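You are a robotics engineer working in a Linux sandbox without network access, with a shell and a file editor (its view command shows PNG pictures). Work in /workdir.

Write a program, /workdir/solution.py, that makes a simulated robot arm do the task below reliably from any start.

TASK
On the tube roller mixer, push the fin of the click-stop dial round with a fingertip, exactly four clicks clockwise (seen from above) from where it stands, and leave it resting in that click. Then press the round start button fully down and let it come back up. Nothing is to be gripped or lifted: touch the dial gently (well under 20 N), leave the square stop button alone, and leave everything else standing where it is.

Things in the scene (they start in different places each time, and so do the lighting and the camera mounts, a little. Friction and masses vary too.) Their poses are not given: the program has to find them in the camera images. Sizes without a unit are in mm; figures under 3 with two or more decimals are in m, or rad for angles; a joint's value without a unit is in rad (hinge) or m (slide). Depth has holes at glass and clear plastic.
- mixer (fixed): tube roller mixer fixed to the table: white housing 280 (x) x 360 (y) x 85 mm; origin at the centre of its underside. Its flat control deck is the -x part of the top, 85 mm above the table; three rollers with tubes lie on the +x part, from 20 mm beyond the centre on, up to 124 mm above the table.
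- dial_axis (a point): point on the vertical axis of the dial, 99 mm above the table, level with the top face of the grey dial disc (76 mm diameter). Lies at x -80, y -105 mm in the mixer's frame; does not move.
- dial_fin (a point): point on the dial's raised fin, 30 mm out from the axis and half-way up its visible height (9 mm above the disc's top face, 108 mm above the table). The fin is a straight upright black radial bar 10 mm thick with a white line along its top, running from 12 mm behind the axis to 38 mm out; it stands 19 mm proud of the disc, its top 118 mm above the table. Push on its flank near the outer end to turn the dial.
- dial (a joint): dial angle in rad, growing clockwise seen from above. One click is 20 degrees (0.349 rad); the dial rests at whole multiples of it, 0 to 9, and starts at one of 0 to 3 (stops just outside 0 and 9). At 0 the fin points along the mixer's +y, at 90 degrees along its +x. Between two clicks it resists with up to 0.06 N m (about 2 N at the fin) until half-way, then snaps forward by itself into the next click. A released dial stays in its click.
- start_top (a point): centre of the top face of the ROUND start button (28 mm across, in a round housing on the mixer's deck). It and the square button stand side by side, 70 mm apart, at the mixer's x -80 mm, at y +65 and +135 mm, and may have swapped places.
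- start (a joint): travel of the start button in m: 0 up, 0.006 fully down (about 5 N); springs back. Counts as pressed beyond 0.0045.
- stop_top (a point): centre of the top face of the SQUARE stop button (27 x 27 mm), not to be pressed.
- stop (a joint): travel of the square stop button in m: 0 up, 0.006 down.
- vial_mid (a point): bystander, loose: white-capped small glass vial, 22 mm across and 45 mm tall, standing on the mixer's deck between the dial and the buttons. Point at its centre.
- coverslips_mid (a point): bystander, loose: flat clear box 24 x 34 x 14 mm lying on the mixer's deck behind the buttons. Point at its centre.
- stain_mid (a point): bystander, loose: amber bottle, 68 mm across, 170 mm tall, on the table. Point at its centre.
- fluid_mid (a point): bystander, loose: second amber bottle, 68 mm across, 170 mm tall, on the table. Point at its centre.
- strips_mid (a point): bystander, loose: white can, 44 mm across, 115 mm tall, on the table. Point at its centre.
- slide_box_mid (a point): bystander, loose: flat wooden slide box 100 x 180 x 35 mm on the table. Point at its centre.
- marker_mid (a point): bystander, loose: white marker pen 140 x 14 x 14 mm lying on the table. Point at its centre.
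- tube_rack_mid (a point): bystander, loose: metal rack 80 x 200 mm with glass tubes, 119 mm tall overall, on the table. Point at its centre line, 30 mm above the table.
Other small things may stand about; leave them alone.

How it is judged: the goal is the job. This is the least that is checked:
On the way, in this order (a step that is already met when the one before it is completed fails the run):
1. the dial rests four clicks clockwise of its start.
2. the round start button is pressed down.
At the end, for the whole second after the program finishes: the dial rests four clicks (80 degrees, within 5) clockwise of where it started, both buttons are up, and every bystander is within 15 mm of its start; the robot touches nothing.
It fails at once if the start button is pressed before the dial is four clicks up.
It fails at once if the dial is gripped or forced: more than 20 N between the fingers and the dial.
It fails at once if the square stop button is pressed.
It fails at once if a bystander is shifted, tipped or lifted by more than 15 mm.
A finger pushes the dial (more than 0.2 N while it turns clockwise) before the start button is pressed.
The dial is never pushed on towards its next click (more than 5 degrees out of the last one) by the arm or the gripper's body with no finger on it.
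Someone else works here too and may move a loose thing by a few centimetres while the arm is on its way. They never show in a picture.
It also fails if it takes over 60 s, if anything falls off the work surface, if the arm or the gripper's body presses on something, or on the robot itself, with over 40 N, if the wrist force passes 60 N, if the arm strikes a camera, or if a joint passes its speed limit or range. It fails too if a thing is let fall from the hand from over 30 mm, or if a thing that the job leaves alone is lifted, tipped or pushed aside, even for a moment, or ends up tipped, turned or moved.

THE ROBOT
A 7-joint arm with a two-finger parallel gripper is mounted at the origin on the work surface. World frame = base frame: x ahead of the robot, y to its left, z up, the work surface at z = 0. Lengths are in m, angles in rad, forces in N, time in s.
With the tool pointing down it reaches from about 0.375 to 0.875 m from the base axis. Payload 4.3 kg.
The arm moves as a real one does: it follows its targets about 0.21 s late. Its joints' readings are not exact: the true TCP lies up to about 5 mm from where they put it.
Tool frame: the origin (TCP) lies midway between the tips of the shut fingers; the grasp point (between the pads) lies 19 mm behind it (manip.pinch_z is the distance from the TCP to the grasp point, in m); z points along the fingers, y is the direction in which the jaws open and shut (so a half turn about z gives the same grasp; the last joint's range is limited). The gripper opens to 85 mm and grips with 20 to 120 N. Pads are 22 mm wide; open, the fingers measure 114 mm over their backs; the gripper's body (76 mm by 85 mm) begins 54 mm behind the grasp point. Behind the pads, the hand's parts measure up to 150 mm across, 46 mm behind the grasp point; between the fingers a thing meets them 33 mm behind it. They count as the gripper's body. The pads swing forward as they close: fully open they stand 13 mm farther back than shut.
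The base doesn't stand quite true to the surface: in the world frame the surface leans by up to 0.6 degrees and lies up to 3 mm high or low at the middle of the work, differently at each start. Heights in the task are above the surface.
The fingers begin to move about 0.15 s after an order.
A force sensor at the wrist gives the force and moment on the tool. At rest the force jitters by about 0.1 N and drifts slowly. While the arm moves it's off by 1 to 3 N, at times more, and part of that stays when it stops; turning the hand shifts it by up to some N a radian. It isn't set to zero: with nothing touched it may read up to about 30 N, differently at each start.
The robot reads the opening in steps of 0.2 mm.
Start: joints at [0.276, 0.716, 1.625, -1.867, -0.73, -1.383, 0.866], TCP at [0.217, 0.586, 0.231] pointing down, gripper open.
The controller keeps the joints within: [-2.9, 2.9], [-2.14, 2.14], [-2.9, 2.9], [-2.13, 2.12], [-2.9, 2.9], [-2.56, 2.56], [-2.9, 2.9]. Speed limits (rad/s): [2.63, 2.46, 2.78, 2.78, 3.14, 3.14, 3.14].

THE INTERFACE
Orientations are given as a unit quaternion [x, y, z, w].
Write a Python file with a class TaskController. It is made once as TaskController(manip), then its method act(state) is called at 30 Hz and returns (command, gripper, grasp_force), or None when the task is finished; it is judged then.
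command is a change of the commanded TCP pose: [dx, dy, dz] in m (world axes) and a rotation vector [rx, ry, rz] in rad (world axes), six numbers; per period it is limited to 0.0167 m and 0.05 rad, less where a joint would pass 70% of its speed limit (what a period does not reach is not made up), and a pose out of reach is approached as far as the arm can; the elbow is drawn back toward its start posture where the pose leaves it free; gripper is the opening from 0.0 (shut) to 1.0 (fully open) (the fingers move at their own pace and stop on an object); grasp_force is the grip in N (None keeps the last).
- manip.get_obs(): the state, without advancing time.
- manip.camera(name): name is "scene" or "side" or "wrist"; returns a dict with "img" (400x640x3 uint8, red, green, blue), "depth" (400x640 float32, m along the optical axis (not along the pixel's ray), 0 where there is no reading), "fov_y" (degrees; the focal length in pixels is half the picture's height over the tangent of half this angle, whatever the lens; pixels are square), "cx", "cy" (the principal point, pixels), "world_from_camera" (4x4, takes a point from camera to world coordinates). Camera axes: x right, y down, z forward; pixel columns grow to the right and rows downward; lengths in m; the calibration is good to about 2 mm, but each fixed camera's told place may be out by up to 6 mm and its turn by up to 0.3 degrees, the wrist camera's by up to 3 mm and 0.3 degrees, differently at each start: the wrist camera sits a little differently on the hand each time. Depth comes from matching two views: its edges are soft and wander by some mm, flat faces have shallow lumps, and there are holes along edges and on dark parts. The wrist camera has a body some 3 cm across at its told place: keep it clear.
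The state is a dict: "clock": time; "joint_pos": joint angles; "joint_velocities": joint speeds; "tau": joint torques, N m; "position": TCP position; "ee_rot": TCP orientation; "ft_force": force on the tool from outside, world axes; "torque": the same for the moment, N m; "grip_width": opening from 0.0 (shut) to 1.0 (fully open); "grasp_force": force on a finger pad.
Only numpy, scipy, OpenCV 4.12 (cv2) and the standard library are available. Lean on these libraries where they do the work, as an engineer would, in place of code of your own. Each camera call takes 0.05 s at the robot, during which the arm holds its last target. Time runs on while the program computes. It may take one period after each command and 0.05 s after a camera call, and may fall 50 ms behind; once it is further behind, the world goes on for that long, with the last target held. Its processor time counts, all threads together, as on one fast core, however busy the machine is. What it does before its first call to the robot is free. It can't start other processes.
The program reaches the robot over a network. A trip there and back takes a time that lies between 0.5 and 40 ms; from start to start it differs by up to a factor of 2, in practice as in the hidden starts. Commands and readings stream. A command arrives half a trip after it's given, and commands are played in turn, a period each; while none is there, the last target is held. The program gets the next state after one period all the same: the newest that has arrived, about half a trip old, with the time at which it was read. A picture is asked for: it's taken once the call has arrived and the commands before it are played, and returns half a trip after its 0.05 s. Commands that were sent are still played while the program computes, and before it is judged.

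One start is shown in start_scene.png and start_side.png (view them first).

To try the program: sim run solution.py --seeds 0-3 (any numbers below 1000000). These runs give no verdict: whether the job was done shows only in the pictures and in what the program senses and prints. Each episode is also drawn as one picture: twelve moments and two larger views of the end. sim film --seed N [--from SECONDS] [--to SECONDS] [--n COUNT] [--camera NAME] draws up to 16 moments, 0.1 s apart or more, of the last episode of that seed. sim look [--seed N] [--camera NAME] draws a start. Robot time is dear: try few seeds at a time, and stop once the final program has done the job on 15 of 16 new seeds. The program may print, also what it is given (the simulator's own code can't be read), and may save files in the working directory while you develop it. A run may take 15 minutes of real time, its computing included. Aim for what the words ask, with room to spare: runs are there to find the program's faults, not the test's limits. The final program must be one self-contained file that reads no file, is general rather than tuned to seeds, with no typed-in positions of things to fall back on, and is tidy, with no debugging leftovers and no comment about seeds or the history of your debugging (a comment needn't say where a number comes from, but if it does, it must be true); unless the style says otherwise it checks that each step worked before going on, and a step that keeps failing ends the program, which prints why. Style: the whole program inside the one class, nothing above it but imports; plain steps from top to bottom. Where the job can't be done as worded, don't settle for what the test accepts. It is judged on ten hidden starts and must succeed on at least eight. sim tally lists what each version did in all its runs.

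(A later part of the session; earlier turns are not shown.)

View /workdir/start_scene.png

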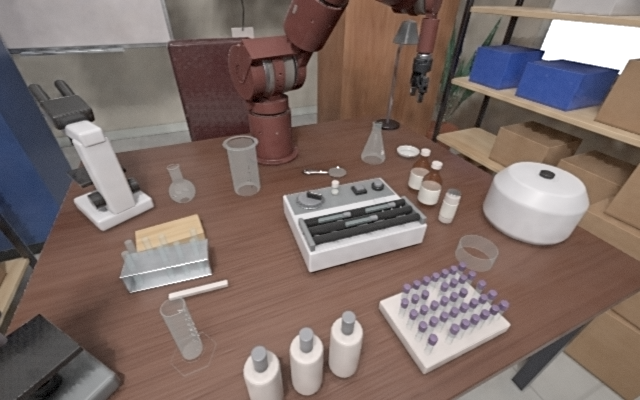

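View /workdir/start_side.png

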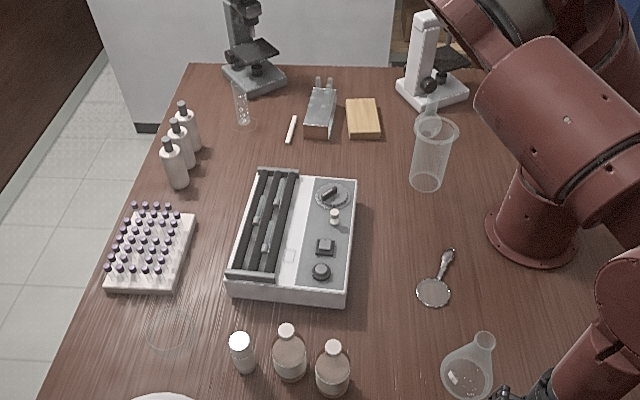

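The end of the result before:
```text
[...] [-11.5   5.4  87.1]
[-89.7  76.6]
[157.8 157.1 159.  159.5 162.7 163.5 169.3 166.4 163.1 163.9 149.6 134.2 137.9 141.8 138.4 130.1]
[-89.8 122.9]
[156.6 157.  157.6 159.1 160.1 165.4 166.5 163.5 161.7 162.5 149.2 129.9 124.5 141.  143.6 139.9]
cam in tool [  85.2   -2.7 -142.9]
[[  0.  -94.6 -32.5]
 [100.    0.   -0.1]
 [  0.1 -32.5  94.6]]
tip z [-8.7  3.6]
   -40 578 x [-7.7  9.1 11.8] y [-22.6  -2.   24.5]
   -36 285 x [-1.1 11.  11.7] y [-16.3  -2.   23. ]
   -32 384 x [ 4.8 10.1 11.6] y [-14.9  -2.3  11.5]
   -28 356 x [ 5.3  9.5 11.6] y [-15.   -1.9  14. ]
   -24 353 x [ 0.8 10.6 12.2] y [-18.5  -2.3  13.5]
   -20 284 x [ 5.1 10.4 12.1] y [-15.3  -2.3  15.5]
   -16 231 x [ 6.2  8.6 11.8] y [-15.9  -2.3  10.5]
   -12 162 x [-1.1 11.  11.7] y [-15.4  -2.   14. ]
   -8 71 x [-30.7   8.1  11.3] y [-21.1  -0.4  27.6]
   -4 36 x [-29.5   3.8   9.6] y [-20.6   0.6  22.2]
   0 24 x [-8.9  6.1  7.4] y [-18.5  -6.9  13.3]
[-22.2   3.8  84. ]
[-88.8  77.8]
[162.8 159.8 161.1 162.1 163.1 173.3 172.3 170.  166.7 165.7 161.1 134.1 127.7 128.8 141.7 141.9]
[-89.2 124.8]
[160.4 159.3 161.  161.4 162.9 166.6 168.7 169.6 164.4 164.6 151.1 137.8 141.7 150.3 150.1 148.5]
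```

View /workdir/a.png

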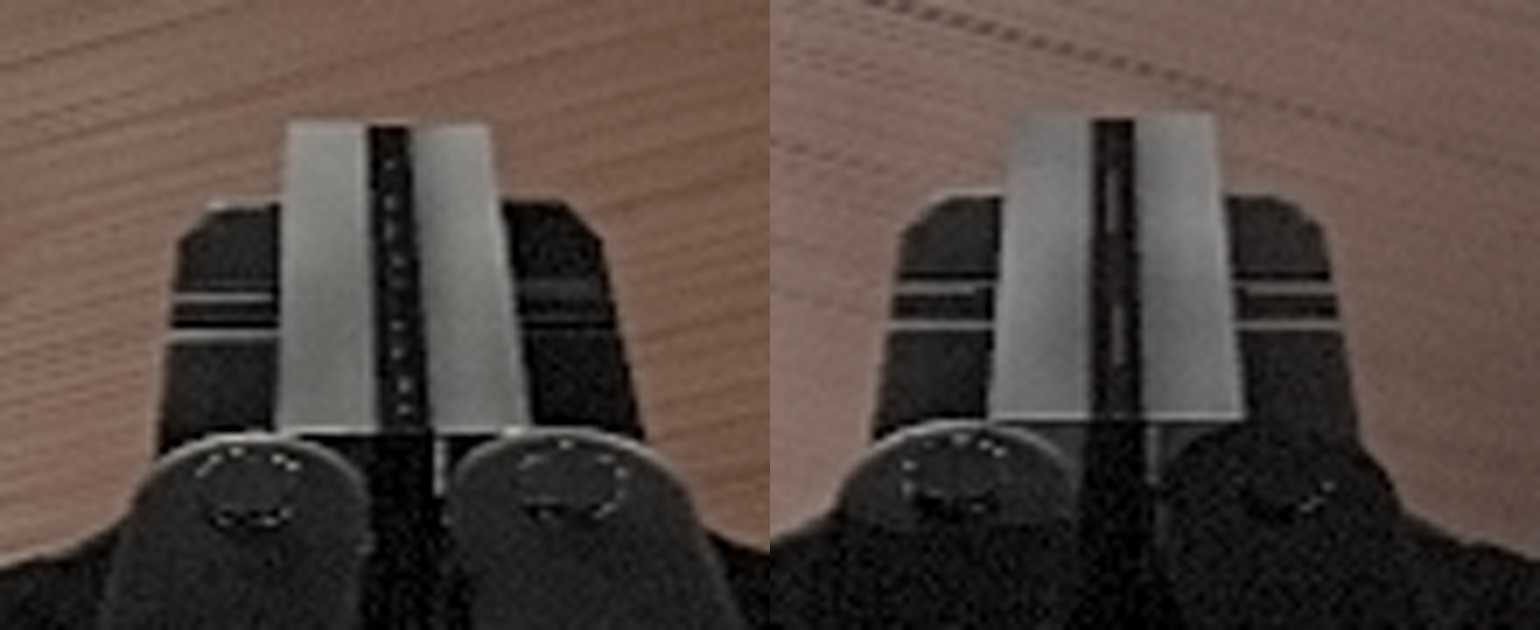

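```bash
cd /workdir; cat > solution.py <<'E'
import cv2
import numpy as np
from scipy.ndimage import map_coordinates
from scipy.optimize import least_squares
from scipy.spatial import cKDTree
from scipy.spatial.transform import Rotation


class TaskController:
    """Turns the mixer's dial four clicks clockwise, then presses the round button.

    Units are m, rad, N and s. The hand points down with its fingers shut, so a pose
    is a fingertip position and a yaw (the heading of the tool's x axis, which is the
    side the wrist camera is on). Steps that move the arm are generators that yield
    one command per period.
    """

    RATE = 30

    # The mixer, in its own frame; heights are above its deck.
    MIXER_SIZE = (0.280, 0.360)
    DECK_Z = 0.085
    DIAL_XY = (-0.080, -0.105)
    BUTTONS_XY = ((-0.080, 0.065), (-0.080, 0.135))
    DISC_RADIUS = 0.038
    DISC_TOP = 0.014
    FIN_TOP = 0.033
    FIN_HALF = 0.005
    CLICK = np.radians(20)
    CLICKS = 4
    BUTTON_TRAVEL = 0.006

    # Half sizes of the shut fingers: along tool x at the pads, along y at the knuckles.
    PAD_HALF = 0.011
    KNUCKLE_HALF = 0.014

    TRAVEL_Z = 0.28                     # above the table, clear of bottles and glassware
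    VIEW_HEIGHT = 0.105
    PUSH_HEIGHT = 0.0225                # clear of the disc, with only the pads on the fin
    PUSH_RADII = (0.030, 0.027, 0.024, 0.021)
    RUN_UP = np.radians(14)             # the finger comes down this far behind the fin
    SHORT_OF_CLICK = np.radians(5)      # the dial snaps through the rest by itself
    GENTLE_FORCE = 8.0
    BOTTOM_FORCE = 8.0                  # well over the button's spring, so it has bottomed

    class Failed(Exception):
        """A step did not work; the message says why."""

    def __init__(self, manip):
        self.manip = manip
        self.steps = self.run()

    def act(self, state):
        self.state = state
        command = next(self.steps, None)
        return None if command is None else (command, 0.0, 20.0)

    # ---------------------------------------------------------------- the job

    def run(self):
        self.target = np.array(self.state["position"])
        self.yaw = self.hand_rotation().as_euler("xyz")[2]
        try:
            yield from self.retry(self.find_mixer)
            yield from self.travel_to_mixer()
            yield from self.retry(self.find_controls)
            yield from self.turn_dial()
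            yield from self.press_start()
            print("Done: the dial is four clicks on and the start button was pressed.")
        except self.Failed as why:
            print(f"Stopped: {why}.")
            yield from self.glide(np.r_[self.target[:2], self.TRAVEL_Z], self.yaw, 0.1)
            yield from self.wait(0.5)

    def travel_to_mixer(self):
        """Rise, then swing round the base to where the wrist camera sees the whole deck."""
        yield from self.glide(np.r_[self.target[:2], self.TRAVEL_Z], self.yaw, 0.2)
        goal = self.from_mixer((-0.095, 0.0))
        first = np.array([*self.polar(self.target), self.yaw])
        last = np.array([*self.polar(goal), self.mixer_yaw])

        def pose(share):
            radius, bearing, yaw = first + share * (last - first)
            return np.r_[radius * self.heading(bearing), self.TRAVEL_Z], yaw

        yield from self.follow(pose, 1.0 + 1.6 * np.abs(last - first).max())
        yield from self.settle()

    def turn_dial(self):
        yield from self.view_dial(self.start_angle)
        radius = yield from self.retry(self.plan_push)

        angle = self.start_angle - self.RUN_UP
        xy, yaw = self.push_pose(angle, radius)
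        yield from self.move(self.above(xy, 0.065), yaw, 0.15)
        yield from self.move(self.above(xy, self.PUSH_HEIGHT), yaw, 0.05, self.GENTLE_FORCE)

        # One click at a time; where the camera shows no click, push a little farther.
        lead = -self.SHORT_OF_CLICK
        for click in range(1, self.CLICKS + 1):
            wanted = self.start_angle + click * self.CLICK
            for _ in range(5):
                yield from self.sweep(angle, wanted + lead, radius)
                angle = wanted + lead
                error = (yield from self.retry(self.read_dial)) - wanted
                if error > -self.CLICK / 4:
                    break
                lead += np.radians(3)
            else:
                raise self.Failed(f"the dial would not go into click {click}")
            if error > self.CLICK / 2:
                raise self.Failed(f"the dial ran past click {click}")
            lead -= max(error, 0.0)

        yield from self.sweep(angle, angle - self.RUN_UP / 2, radius)
        yield from self.move(self.above(self.target[:2], 0.075), self.yaw, 0.1)
        turned = (yield from self.retry(self.read_dial)) - self.start_angle
        if abs(turned - self.CLICKS * self.CLICK) > self.CLICK / 4:
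            raise self.Failed(f"the dial rests {np.degrees(turned):.0f} degrees from its start")
        print(f"The dial rests {np.degrees(turned):.1f} degrees clockwise of its start.")

    def press_start(self):
        view = self.start_xy - 0.015 * self.heading(self.mixer_yaw)
        yield from self.move(self.above(view, self.VIEW_HEIGHT), self.mixer_yaw, 0.2)
        xy, top = yield from self.retry(self.find_start_button)

        for _ in range(2):
            yield from self.move(self.above(xy, top + 0.008), self.yaw, 0.1, self.GENTLE_FORCE)
            travel = yield from self.press_down(self.above(xy, top)[2] - 2.5 * self.BUTTON_TRAVEL)
            yield from self.glide(self.above(xy, top + 0.015), self.yaw, 0.04)
            if travel > 0.75 * self.BUTTON_TRAVEL:
                break
        else:
            raise self.Failed("the start button did not go all the way down")

        yield from self.move(self.above(view, self.VIEW_HEIGHT), self.yaw, 0.15)
        _, top_after = yield from self.retry(self.find_start_button)
        if top_after < top - self.BUTTON_TRAVEL / 3:
            raise self.Failed("the start button did not come back up")

    def press_down(self, lowest_z):
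        """Creep down to a hard stop; return how far the finger went after first touching."""
        self.zero_force()
        touch_z = None
        while (force := -self.force()[2]) < self.BOTTOM_FORCE:
            if self.target[2] < lowest_z:
                return 0.0
            if force < 0.8:
                touch_z = self.state["position"][2]
            speed = 0.006 if force < 3.0 else 0.003
            yield self.command(self.target - [0, 0, speed / self.RATE], self.yaw)
        yield from self.wait(0.3)
        travel = touch_z - self.state["position"][2]
        print(f"Start button: {1e3 * travel:.1f} mm of travel, {-self.force()[2]:.1f} N.")
        return travel

    def retry(self, look):
        """Return what a camera step finds, giving it three pictures to do so."""
        for _ in range(2):
            try:
                return look()
            except self.Failed:
                yield from self.wait(0.2)
        return look()

    # ------------------------------------------------------ pushing the fin

    def fin_heading(self, angle):
        return self.mixer_yaw + np.pi / 2 - angle

    def push_pose(self, angle, radius):
        """Fingertip xy and yaw that lay the pads' edge on the fin when it is at `angle`."""
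        yaw = self.mixer_yaw - angle
        outward = radius * self.heading(self.fin_heading(angle))
        behind = (self.FIN_HALF + self.PAD_HALF) * self.heading(yaw)
        return self.axis + outward - behind, yaw

    def view_dial(self, angle):
        """Hover in the pushing yaw, so that the camera's mounting error is alike in both."""
        yaw = self.mixer_yaw - angle
        xy = self.axis - 0.04 * self.heading(yaw)
        yield from self.move(self.above(xy, self.VIEW_HEIGHT), yaw, 0.2)

    def plan_push(self):
        """Find the axis from close by; return the largest radius that clears the vial."""
        points = self.look_at_deck()
        self.axis = self.find_axis(points, self.axis)
        if abs(self.read_dial() - self.start_angle) > self.CLICK / 4:
            raise self.Failed("two views of the dial disagree on its click")

        distance = np.linalg.norm(points[:, :2] - self.axis, axis=1)
        tall = (points[:, 2] > self.PUSH_HEIGHT) & (points[:, 2] < 0.06)
        obstacles = cKDTree(points[tall & (distance > self.DISC_RADIUS + 0.005), :2])
        angles = self.start_angle + np.linspace(-self.RUN_UP, self.CLICKS * self.CLICK, 30)
        reach = np.hypot(self.PAD_HALF, self.KNUCKLE_HALF) + 0.004
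        for radius in self.PUSH_RADII:
            path = [self.push_pose(angle, radius)[0] for angle in angles]
            if obstacles.query_ball_point(path, reach, return_length=True).max() < 5:
                return radius
        raise self.Failed("something stands too near the dial for the finger to pass")

    def sweep(self, first, last, radius):
        """Carry the finger round the axis from one dial angle to another."""
        def pose(share):
            xy, yaw = self.push_pose(first + share * (last - first), radius)
            return self.above(xy, self.PUSH_HEIGHT), yaw

        yield from self.follow(pose, 0.3 + 2.5 * abs(last - first), self.GENTLE_FORCE)
        yield from self.settle()

    # ----------------------------------------------------------------- vision

    def find_mixer(self):
        """Rough mixer pose: the plateau of its size in the fixed cameras' depth."""
        points = np.vstack([self.cloud(self.manip.camera(name)) for name in ("scene", "side")])
        points = points[(np.abs(points[:, 2] - 0.1) < 0.035) & (np.abs(points[:, :2]).max(1) < 1.2)]
        cell, corner = 0.005, -1.2
        column, row = ((points[:, :2] - corner) / cell).astype(int).T
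        mask = np.zeros((481, 481), np.uint8)
        mask[row, column] = 1
        mask = cv2.morphologyEx(mask, cv2.MORPH_CLOSE, np.ones((3, 3)))
        outlines = cv2.findContours(mask, cv2.RETR_EXTERNAL, cv2.CHAIN_APPROX_SIMPLE)[0]
        cv2.drawContours(mask, outlines, -1, 1, cv2.FILLED)
        brush = cv2.getStructuringElement(cv2.MORPH_ELLIPSE, (15, 15))
        mask = cv2.morphologyEx(mask, cv2.MORPH_OPEN, brush)
        outlines = cv2.findContours(mask, cv2.RETR_EXTERNAL, cv2.CHAIN_APPROX_SIMPLE)[0]

        def misfit(box):
            return np.abs(np.sort(box[1]) * cell - self.MIXER_SIZE).max()

        box = min(map(cv2.minAreaRect, outlines), key=misfit, default=None)
        if box is None or misfit(box) > 0.07:
            raise self.Failed("the mixer is not to be seen")
        centre, (width, length), degrees = box
        self.mixer_xy = corner + (np.array(centre) + 0.5) * cell
        self.mixer_yaw = np.radians(degrees if width < length else degrees - 90)

        # The mixer's +x side is the higher one, where the rollers are.
        x, y = self.to_mixer(points).T
        inside = (np.abs(x) < 0.12) & (np.abs(y) < 0.16)
        if points[inside & (x > 0), 2].mean() < points[inside & (x < 0), 2].mean():
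            self.mixer_yaw += np.pi
        self.mixer_yaw = self.wrap(self.mixer_yaw)

    def find_controls(self):
        """From over the deck: the dial, the buttons, the exact mixer pose and the click."""
        points = self.look_at_deck()
        self.axis = self.find_axis(points, self.from_mixer(self.DIAL_XY))
        self.mixer_xy += self.axis - self.from_mixer(self.DIAL_XY)
        buttons = [self.find_button(points, self.from_mixer(xy))[0] for xy in self.BUTTONS_XY]
        self.mixer_yaw = self.wrap(self.polar(buttons[1] - self.axis)[1] - np.pi / 2)
        self.mixer_xy += self.axis - self.from_mixer(self.DIAL_XY)
        if np.abs(self.to_mixer(np.array(buttons)) - self.BUTTONS_XY).max() > 0.008:
            raise self.Failed("the dial and the buttons do not lie as they should")

        squareness = [self.squareness(points, xy) for xy in buttons]
        if abs(squareness[0] - squareness[1]) < 0.12:
            raise self.Failed("the round button cannot be told from the square one")
        self.start_xy = buttons[np.argmin(squareness)]

        angle = self.read_dial()
        self.start_angle = round(angle / self.CLICK) * self.CLICK
        if abs(angle - self.start_angle) > self.CLICK / 4:
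            raise self.Failed("the fin is not seen to stand in a click")

    def find_start_button(self):
        points = self.look_at_deck()
        xy, top = self.find_button(points, self.start_xy)
        if self.squareness(points, xy) > 0.15:
            raise self.Failed("the button under the finger does not look round")
        return xy, top

    def look_at_deck(self):
        """Wrist depth near the deck as (x, y, height above it); refits the deck's plane."""
        points = self.cloud(self.manip.camera("wrist"))
        x, y = self.to_mixer(points).T
        near = (np.abs(x + 0.07) < 0.11) & (np.abs(y) < 0.21)
        points = points[near & (np.abs(points[:, 2] - self.DECK_Z - 0.025) < 0.045)]
        flat = points[np.abs(points[:, 2] - self.DECK_Z) < 0.012][::10]
        if len(flat) < 300:
            raise self.Failed("the wrist camera does not see the deck")
        self.deck = least_squares(
            lambda plane: flat[:, :2] @ plane[:2] + plane[2] - flat[:, 2],
            [0, 0, np.median(flat[:, 2])], loss="cauchy", f_scale=0.001).x
        points[:, 2] -= points[:, :2] @ self.deck[:2] + self.deck[2]
        return points

    def find_axis(self, points, guess):
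        """Centre of the circle through the upper rim of the dial's disc."""
        disc = points[np.abs(points[:, 2] - self.DISC_TOP) < 0.002, :2]
        centre = self.cluster_centre(disc, guess, self.DISC_RADIUS + 0.015, "dial")
        rim = points[np.abs(points[:, 2] - self.DISC_TOP + 0.004) < 0.002, :2]
        rim = rim[np.abs(np.linalg.norm(rim - centre, axis=1) - self.DISC_RADIUS) < 0.012]
        if len(rim) < 40:
            raise self.Failed("the dial's rim is not to be seen")
        circle = least_squares(
            lambda circle: np.linalg.norm(rim - circle[:2], axis=1) - circle[2],
            [*centre, self.DISC_RADIUS], loss="cauchy", f_scale=0.001).x
        if abs(circle[2] - self.DISC_RADIUS) > 0.004:
            raise self.Failed("what was taken for the dial has the wrong size")
        return circle[:2]

    def find_button(self, points, guess):
        """Centre and height of the top face of the button near `guess`."""
        raised = points[(points[:, 2] > 0.015) & (points[:, 2] < 0.03)]
        centre = self.cluster_centre(raised[:, :2], guess, 0.026, "button")
        top = np.median(raised[np.linalg.norm(raised[:, :2] - centre, axis=1) < 0.009, 2])
        face = raised[np.abs(raised[:, 2] - top) < 0.002, :2]
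        return self.cluster_centre(face, centre, 0.021, "button"), top

    def squareness(self, points, centre):
        """Fourfold symmetry of a button's housing: 0 if round, up to 0.43 if square."""
        raised = points[(points[:, 2] > 0.007) & (points[:, 2] < 0.03)]
        offsets = (raised[:, :2] - centre) @ [1, 1j] * np.exp(-1j * self.mixer_yaw)
        offsets = offsets[np.abs(offsets) < 0.031]
        return -np.mean(offsets ** 4).real / np.mean(np.abs(offsets) ** 4)

    def cluster_centre(self, xy, centre, radius, name):
        for _ in range(6):
            members = xy[np.linalg.norm(xy - centre, axis=1) < radius]
            if len(members) < 30:
                raise self.Failed(f"the {name} is not where it should be")
            centre = members.mean(axis=0)
        return centre

    def read_dial(self):
        """Dial angle, from the thin white line along the top of the black fin."""
        shot = self.manip.camera("wrist")
        grey = cv2.cvtColor(shot["img"], cv2.COLOR_RGB2GRAY).astype(np.float32)
        angles = np.radians(np.arange(-20, 200, 0.5))
        step, flank = 0.0005, 7
        across = step * np.arange(-10 - flank, 11 + flank)
        along = np.linspace(0.006, 0.032, 14)

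        # Sample the plane of the fin's top along and across every candidate line.
        spots = (along + 1j * across[:, None]) * np.exp(1j * self.fin_heading(angles))[:, None, None]
        world = self.above(self.axis, self.FIN_TOP) + np.stack(
            [spots.real, spots.imag, np.zeros(spots.shape)], axis=-1)
        column, row = self.project(shot, world)
        seen = map_coordinates(grey, [row, column], order=1)
        ridge = seen[:, flank:-flank] - np.maximum(seen[:, :-2 * flank], seen[:, 2 * flank:])
        score = ridge.mean(axis=2).max(axis=1)
        if score.max() < 25:
            raise self.Failed("the white line on the fin is not to be seen")
        return angles[score.argmax()]

    @staticmethod
    def focal_length(shot):
        return shot["depth"].shape[0] / 2 / np.tan(np.radians(shot["fov_y"]) / 2)

    def cloud(self, shot):
        row, column = np.nonzero(shot["depth"])
        focal, pose = self.focal_length(shot), shot["world_from_camera"]
        rays = np.c_[(column - shot["cx"]) / focal, (row - shot["cy"]) / focal, np.ones(len(row))]
        return (rays * shot["depth"][row, column, None]) @ pose[:3, :3].T + pose[:3, 3]

    def project(self, shot, world):
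        focal, pose = self.focal_length(shot), shot["world_from_camera"]
        x, y, z = np.moveaxis((world - pose[:3, 3]) @ pose[:3, :3], -1, 0)
        return shot["cx"] + focal * x / z, shot["cy"] + focal * y / z

    # ----------------------------------------------------------------- motion

    def move(self, position, yaw, speed, force_limit=None):
        yield from self.glide(position, yaw, speed, force_limit)
        yield from self.settle()

    def glide(self, position, yaw, speed, force_limit=None):
        """Straight line at a peak speed of `speed`, turning at up to 1 rad/s."""
        start, start_yaw = self.target, self.yaw
        seconds = np.pi / 2 * max(np.linalg.norm(position - start) / speed, abs(yaw - start_yaw), 0.2)
        yield from self.follow(
            lambda share: (start + share * (position - start), start_yaw + share * (yaw - start_yaw)),
            seconds, force_limit)

    def follow(self, pose, seconds, force_limit=None):
        """Ease along pose(0..1), giving up if the force changes by more than the limit."""
        self.zero_force()
        for phase in np.linspace(0, np.pi, int(seconds * self.RATE) + 1)[1:]:
            if force_limit and np.linalg.norm(self.force()) > force_limit:
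                raise self.Failed("the finger met more resistance than it should")
            yield self.command(*pose((1 - np.cos(phase)) / 2))

    def settle(self):
        """Wait for the arm, making up whatever it stays short of the target."""
        for _ in range(6):
            yield from self.wait(0.45)
            shift = self.target - self.state["position"]
            wanted = Rotation.from_euler("xz", [np.pi, self.yaw])
            turn = (wanted * self.hand_rotation().inv()).as_rotvec()
            if np.linalg.norm(shift) < 0.0015 and np.linalg.norm(turn) < 0.01:
                return
            for _ in range(6):
                yield np.r_[shift, turn] * 0.7 / 6
        raise self.Failed("the arm does not reach its target")

    def wait(self, seconds):
        for _ in range(round(seconds * self.RATE)):
            yield np.zeros(6)

    def command(self, position, yaw):
        change = np.r_[position - self.target, 0.0, 0.0, yaw - self.yaw]
        self.target, self.yaw = position, yaw
        return change

    def zero_force(self):
        self.force_offset = self.hand_rotation().inv().apply(self.state["ft_force"])

    def force(self):
        """Force since zeroing, in tool axes, where the sensor's offset stays put."""
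        return self.hand_rotation().inv().apply(self.state["ft_force"]) - self.force_offset

    # --------------------------------------------------------------- geometry

    def hand_rotation(self):
        return Rotation.from_quat(self.state["ee_rot"])

    def above(self, xy, height):
        return np.r_[xy, xy @ self.deck[:2] + self.deck[2] + height]

    def mixer_axes(self):
        return np.array([self.heading(self.mixer_yaw), self.heading(self.mixer_yaw + np.pi / 2)])

    def from_mixer(self, xy):
        return self.mixer_xy + xy @ self.mixer_axes()

    def to_mixer(self, points):
        return (points[:, :2] - self.mixer_xy) @ self.mixer_axes().T

    @staticmethod
    def heading(angle):
        return np.array([np.cos(angle), np.sin(angle)])

    @staticmethod
    def polar(point):
        return np.hypot(point[0], point[1]), np.arctan2(point[1], point[0])

    @staticmethod
    def wrap(angle):
        return (angle + np.pi) % (2 * np.pi) - np.pi
E
cat > off.py <<'E'
import pickle,glob,numpy as np,time
from solution import TaskController as T
np.set_printoptions(precision=1,suppress=True,linewidth=200)
class M:
    def camera(s,n): return s.d[n]
m=M()
for fn in sorted(glob.glob('data/p0*')):
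    m.d=pickle.load(open(fn,'rb'));t=T(m);t0=time.time();t.find_mixer();print(t.mixer_xy*1e3,np.degrees(t.mixer_yaw),time.time()-t0)
for fn in sorted(glob.glob('data/p1*')):
    o,yaw,out=pickle.load(open(fn,'rb'));t=T(m);t.mixer_xy=o[:2].copy();t.mixer_yaw=yaw
    m.d={'wrist':out[0][0]};t0=time.time();t.find_controls();print(t.mixer_xy*1e3,np.degrees([t.mixer_yaw,t.start_angle,t.read_dial()]),t.axis*1e3,t.start_xy*1e3,time.time()-t0)
    for i in range(2):
        m.d={'wrist':out[i][0]};P=t.look_at_deck()
        for b in t.BUTTONS_XY:
            xy,top=t.find_button(P,t.from_mixer(b));print(' button',t.to_mixer(xy[None])*1e3,top*1e3,t.squareness(P,xy))
            r=np.linalg.norm(P[:,:2]-xy,axis=1)*1e3;print(np.array([np.median(P[(r>a)&(r<a+2),2]*1e3) for a in range(0,32,2)]))
    for i in range(2,6):
        m.d={'wrist':out[i][0]};P=t.look_at_deck();a=t.find_axis(P,t.axis);print(' axis',a*1e3,t.above(a,0)[2]*1e3,t.deck*1e3,end=' ')
        r=np.linalg.norm(P[:,:2]-a,axis=1);h=P[r<.033,2]*1e3;print(np.median(h[h<18]),np.median(h[(h>30)&(h<36)]),end=' ')
        try:print(np.degrees(t.read_dial()))
        except Exception as e:print(e)
E
python3 off.py
```

```text
[573.9 -33.9] -13.706962585449213 0.04957079887390137
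[593.3  81.1] 15.524108886718759 0.0384979248046875
[548.5 -48.1] 2.2025980949401767 0.03921818733215332
[607.6 -43. ] -15.255119323730474 0.035407304763793945
[603.  -43.9] [-17.4   0.    0.5] [ 495.3 -120.1] [566.8 108.3] 0.04348945617675781
 button [[-79.   65.1]] 19.471583575355417 0.38327393151175787
[19.6 19.5 19.4 19.5 19.5 19.3 18.  15.3 12.6 11.6 10.2  7.5  2.4  0.5  0.3  0.1]
 button [[-80.  134.4]] 21.628594793148306 0.02484376784148211
[21.7 21.6 21.5 21.6 21.6 20.8 16.8 12.3 11.7 10.9  6.4  0.6  0.1  0.1  0.2  0.1]
 button [[-79.1  65.4]] 19.528705639815776 0.4526396829798346
[19.7 19.6 19.5 19.5 19.5 19.5 18.5 14.7 12.3 11.5 10.4  7.3  1.8  0.5  0.3  0.2]
 button [[-78.9 134.7]] 21.618019308647707 0.01172073517256369
[21.8 21.7 21.5 21.6 21.7 21.3 17.5 12.2 11.9 11.5  7.7  1.   0.3  0.2  0.  -0. ]
 axis [ 497.7 -119.1] 87.86449814121552 [-12.4  15.2  95.8] 13.574194651817292 32.426689699087824 0.5
 axis [ 498.1 -119.2] 88.3175001853197 [-12.6  15.4  96.4] 13.568190214880296 32.33311188341945 -1.0
 axis [ 499.6 -116.9] 88.38189834029126 [-4.9 16.  92.7] 13.516311506784854 32.444785267075424 the white line on the fin is not to be seen
 axis [ 498.6 -120.4] 88.3070913427855 [-17.7  10.6  98.4] 13.486365697622716 32.42803628914247 -1.0
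[591.1  80.6] [14.6 20.  19.5] [540.1 -41.2] [479.9 190.3] 0.04011416435241699
 button [[-79.5  64.8]] 19.559746230303688 0.3821155383947215
[19.3 19.9 19.5 19.6 19.5 19.2 18.4 15.8 12.8 11.6 10.5  7.2  2.7  0.8  0.4  0.2]
 button [[-80.  134.2]] 21.53994025313294 -0.02534635576428191
[21.4 21.4 21.4 21.6 21.4 20.7 17.4 12.3 11.8 10.4  4.4  0.8  0.3  0.2  0.2  0.2]
 button [[-79.3  65.3]] 19.651652231255063 0.41640797103844956
[19.7 19.7 19.7 19.6 19.6 19.6 18.9 15.7 12.3 11.7 10.6  8.   2.   0.6  0.3  0.1]
 button [[-79.3 133.9]] 21.51865172962919 0.012478959330722903
[21.4 21.5 21.4 21.5 21.6 21.1 16.9 12.1 11.9 11.2  6.7  0.8  0.5  0.2  0.2  0.2]
 axis [542.3 -38.9] 85.93748925731921 [-22.9   2.5  98.4] 13.536119587895502 32.27970912556388 20.0
 axis [542.4 -38.8] 86.2051195627176 [-22.6   2.7  98.5] 13.590508790847196 32.362955762074805 19.5
 axis [546.  -38.4] 86.30536112841236 [-19.2   7.5  97.1] 13.540431532121124 32.20104259000696 the white line on the fin is not to be seen
 axis [541.  -41.5] 86.14089140591578 [-23.1  -2.5  98.6] 13.563429172413294 32.46408686685835 20.0
```

```bash
cd /workdir; cat > devtail.py <<'E'


import pickle, time
Base = TaskController
class TaskController(Base):
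    def __init__(s, manip):
        s.log=[]; s.shots=[]
        class M:
            def camera(_, n):
                c=manip.camera(n); s.shots.append((s.state['clock'],n,c)); return c
        super().__init__(M())
    def act(s, st):
        r=super().act(st)
        s.log.append(np.r_[st['clock'],st['position'],s.target,s.yaw,st['joint_pos'],st['ft_force'],st['ee_rot']])
        if r is None:
            L=np.array(s.log); print('qmin',L[:,8:15].min(0).round(2),'qmax',L[:,8:15].max(0).round(2))
            name='data/r_%d_%d.pkl'%(s.mixer_xy[0]*1e3,s.mixer_xy[1]*1e3); print(name, 'yaw',round(np.degrees(s.mixer_yaw),1),'start',np.degrees(getattr(s,'start_angle',0)).round(),'round at',s.to_mixer(s.start_xy[None]).round(3))
            pickle.dump((L,s.shots),open(name,'wb'))
        return r
    def read_dial(s):
        a=super().read_dial()
        print(' t %.1f dial %.1f finger %.1f err'%(s.state['clock'],np.degrees(a),np.degrees(s.mixer_yaw-s.yaw)),((s.state['position']-s.target)*1e3).round(1)); return a
    def plan_push(s):
        r=super().plan_push(); print(' radius',r); return r
    def retry(s, look):
        def l():
            try: return look()
            except s.Failed as e: print(' RETRY',e); raise
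        return super().retry(l)
E
cat solution.py devtail.py > dev.py; sim run dev.py --seeds 0,5 || sim run dev.py --seeds 4-5
```

```text
seed 0: ran (35.7 s)
  peaks (forces smoothed over 0.04 s; joint_speed as a share of its limit): {'wrist_N': 23.72, 'joint_speed': 0.69}
  printed:
     t 4.3 dial 1.0 finger -2.1 err [0.1 1.2 0.3]
     t 7.3 dial 1.0 finger 0.0 err [1.  0.5 0.6]
     radius 0.03
     t 12.9 dial 19.5 finger 15.0 err [-0.4  0.2 -0.2]
     t 14.6 dial 39.5 finger 35.0 err [-0.3  0.2 -0.2]
     t 16.9 dial 60.5 finger 55.0 err [-1.3  0.   0.3]
     t 19.9 dial 79.0 finger 74.5 err [-1.1  0.  -0.2]
     t 23.6 dial 80.0 finger 67.5 err [-0.6 -0.6  0.2]
    The dial rests 80.0 degrees clockwise of its start.
    Start button: 6.4 mm of travel, 22.5 N.
    Done: the dial is four clicks on and the start button was pressed.
    qmin [-1.25  0.19  0.25 -2.13 -0.73 -1.45  0.32] qmax [ 0.28  0.72  1.71 -1.8  -0.19 -0.66  1.78]
    data/r_603_-44.pkl yaw -17.3 start 0.0 round at [[-0.08   0.135]]
seed 5: ran (32.86 s)
  peaks (forces smoothed over 0.04 s; joint_speed as a share of its limit): {'wrist_N': 23.93, 'joint_speed': 0.61}
  printed:
     t 4.1 dial 19.5 finger 0.3 err [-0.1  1.2  0.3]
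     t 6.4 dial 19.5 finger 20.0 err [ 0.5  1.4 -0.1]
     radius 0.03
     t 12.0 dial 40.5 finger 35.0 err [-0.   0.3 -0.2]
     t 13.7 dial 60.5 finger 54.5 err [-0.   0.4 -0.2]
     t 16.6 dial 81.5 finger 74.0 err [-0.9 -0.2 -0.3]
     t 19.6 dial 100.5 finger 92.5 err [-1.  -0.2 -0.6]
     t 22.0 dial 100.0 finger 85.5 err [ 0.1  0.6 -0. ]
    The dial rests 80.0 degrees clockwise of its start.
    Start button: 6.4 mm of travel, 22.9 N.
    Done: the dial is four clicks on and the start button was pressed.
    qmin [-1.03  0.27  0.5  -2.13 -0.73 -1.45  0.83] qmax [ 0.28  0.72  1.68 -1.8  -0.3  -0.72  2.22]
    data/r_626_49.pkl yaw -8.1 start 20.0 round at [[-0.08   0.065]]
seed 0 drawn, picture: /workdir/pics/film_8_0.png
seed 5 drawn, picture: /workdir/pics/film_8_5.png
2 run
```

View /workdir/pics/film_8_5.png

```bash
cd /workdir; cat > v3.py <<'E'
import pickle,sys,cv2,numpy as np
from scipy.spatial.transform import Rotation as Rot
np.set_printoptions(precision=2,suppress=True,linewidth=200)
def plot(t,ys,lo,hi,label,W=1900,H=230):
    im=np.full((H,W,3),255,'u1')
    X=lambda t_:((t_-t[0])/(t[-1]-t[0])*(W-1))
    Y=lambda y:(H-1-(np.clip(y,lo,hi)-lo)/(hi-lo)*(H-1))
    for k in range(int(t[0])+1,int(t[-1])+1):
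        cv2.line(im,(int(X(k)),0),(int(X(k)),H),(225,)*3);cv2.putText(im,str(k),(int(X(k)),H-4),0,.4,(0,0,0))
    cv2.line(im,(0,int(Y(0))),(W,int(Y(0))),(150,)*3)
    for y,c in zip(ys.T,[(0,0,255),(0,160,0),(255,0,0),(0,0,0),(200,0,200),(0,180,200),(200,200,0)]):
        cv2.polylines(im,[np.c_[X(t),Y(y)].astype('i4')],False,c,1,cv2.LINE_AA)
    cv2.putText(im,'%s [%g,%g]'%(label,lo,hi),(5,15),0,.5,(0,0,0));cv2.line(im,(0,H-1),(W,H-1),(0,0,0));return im
L,shots=pickle.load(open(sys.argv[1],'rb'))
t=L[:,0];F=Rot.from_quat(L[:,18:22]).inv().apply(L[:,15:18]);F-=F[0]
lag=np.c_[[np.interp(t-.22,t,L[:,4+i]) for i in range(3)]].T
cv2.imwrite('a.png',np.vstack([plot(t,(L[:,1:4]-lag)*1e3,-6,6,'err vs lagged target mm'),plot(t,F,-6,6,'tool force'),plot(t,L[:,8:15],-3,3,'q'),plot(t,L[:,[3,6]]-.08,0,.06,'z-.08')]))
w=[c['img'][...,::-1] for _,n,c in shots if n=='wrist'];w+= [w[0]*0]*(-len(w)%3)
cv2.imwrite('b.png',np.vstack([np.hstack(w[i:i+3]) for i in range(0,len(w),3)]))
if len(sys.argv)>2:
    i=np.argmin(F[:,2]);print(np.c_[t,L[:,[3,6]]*1e3,F][i-60:i+25:2])
E
python3 v3.py data/r_603_-44.pkl 1
```

View /workdir/a.png

View /workdir/b.png

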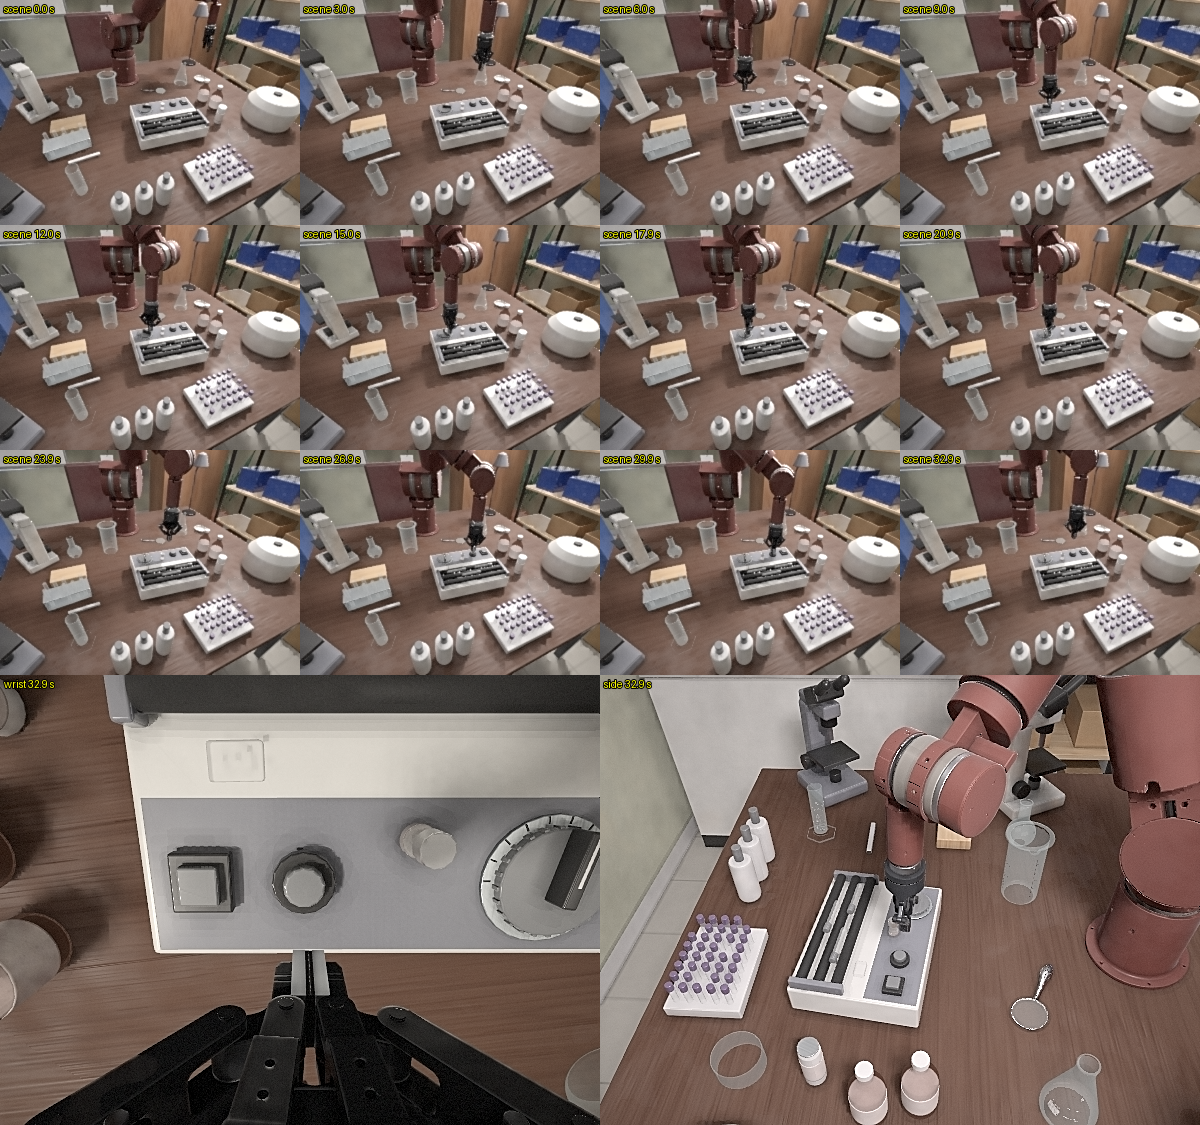

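```text
[[ 30.64 109.41 108.46   2.38  -2.08  -0.18]
 [ 30.71 109.02 108.06   1.96  -2.08  -1.65]
 [ 30.77 108.64 107.66   1.85  -2.18  -1.91]
 [ 30.84 108.25 107.26   2.01  -2.04  -2.15]
 [ 30.91 107.84 106.86   1.83  -1.82  -2.58]
 [ 30.98 107.44 106.46   1.68  -1.81  -2.81]
 [ 31.04 107.04 106.06   1.83  -1.86  -2.76]
 [ 31.11 106.63 105.66   1.71  -1.75  -3.08]
 [ 31.18 106.23 105.46   1.71  -1.98  -3.3 ]
 [ 31.24 105.83 105.26   1.81  -2.06  -3.4 ]
 [ 31.31 105.46 105.06   2.02  -2.12  -3.55]
 [ 31.38 105.15 104.86   1.97  -1.83  -3.75]
 [ 31.44 104.91 104.66   1.9   -1.78  -4.08]
 [ 31.51 104.71 104.46   1.66  -1.85  -4.24]
 [ 31.57 104.52 104.26   1.55  -1.68  -4.27]
 [ 31.64 104.33 104.06   1.43  -1.85  -4.44]
 [ 31.71 104.13 103.86   1.39  -1.85  -4.46]
 [ 31.77 103.92 103.66   1.57  -1.89  -4.63]
 [ 31.84 103.71 103.46   1.48  -1.89  -4.71]
 [ 31.91 103.5  103.26   1.67  -1.74  -4.77]
 [ 31.98 103.3  103.06   1.11  -1.65  -7.22]
 [ 32.04 103.16 103.06  -0.68  -1.52 -14.62]
 [ 32.11 103.09 103.06  -2.01  -0.85 -18.62]
 [ 32.17 103.05 103.06  -3.01  -0.36 -20.98]
 [ 32.24 103.03 103.06  -3.57  -0.24 -22.1 ]
 [ 32.31 103.03 103.14  -3.72  -0.08 -22.6 ]
 [ 32.38 103.02 103.83  -4.13  -0.06 -22.82]
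 [ 32.44 103.02 105.16  -4.12  -0.07 -22.88]
 [ 32.51 103.02 107.05  -4.12  -0.14 -22.86]
 [ 32.58 103.02 109.37  -4.09  -0.09 -22.9 ]
 [ 32.64 103.02 112.    -4.12  -0.04 -22.96]
 [ 32.71 103.22 114.75  -3.01  -0.63 -11.87]
 [ 32.77 104.02 117.46   6.58  -0.76  -4.69]
 [ 32.84 105.61 119.95   6.    -2.1   -3.31]
 [ 32.91 107.96 122.08   4.54  -2.55  -1.72]
 [ 32.98 111.1  123.7    2.26  -2.04  -0.  ]
 [ 33.04 114.85 124.71   2.23  -2.25   0.37]
 [ 33.11 118.54 125.06   2.75  -2.75  -0.25]
 [ 33.17 121.47 126.45   3.16  -2.45  -0.59]
 [ 33.24 123.25 130.51   2.92  -2.36   0.04]
 [ 33.31 124.15 136.9    2.63  -2.44   0.14]
 [ 33.38 125.11 145.12   2.46  -2.07   0.05]
 [ 33.44 127.42 154.49   2.71  -1.98   0.43]]
```

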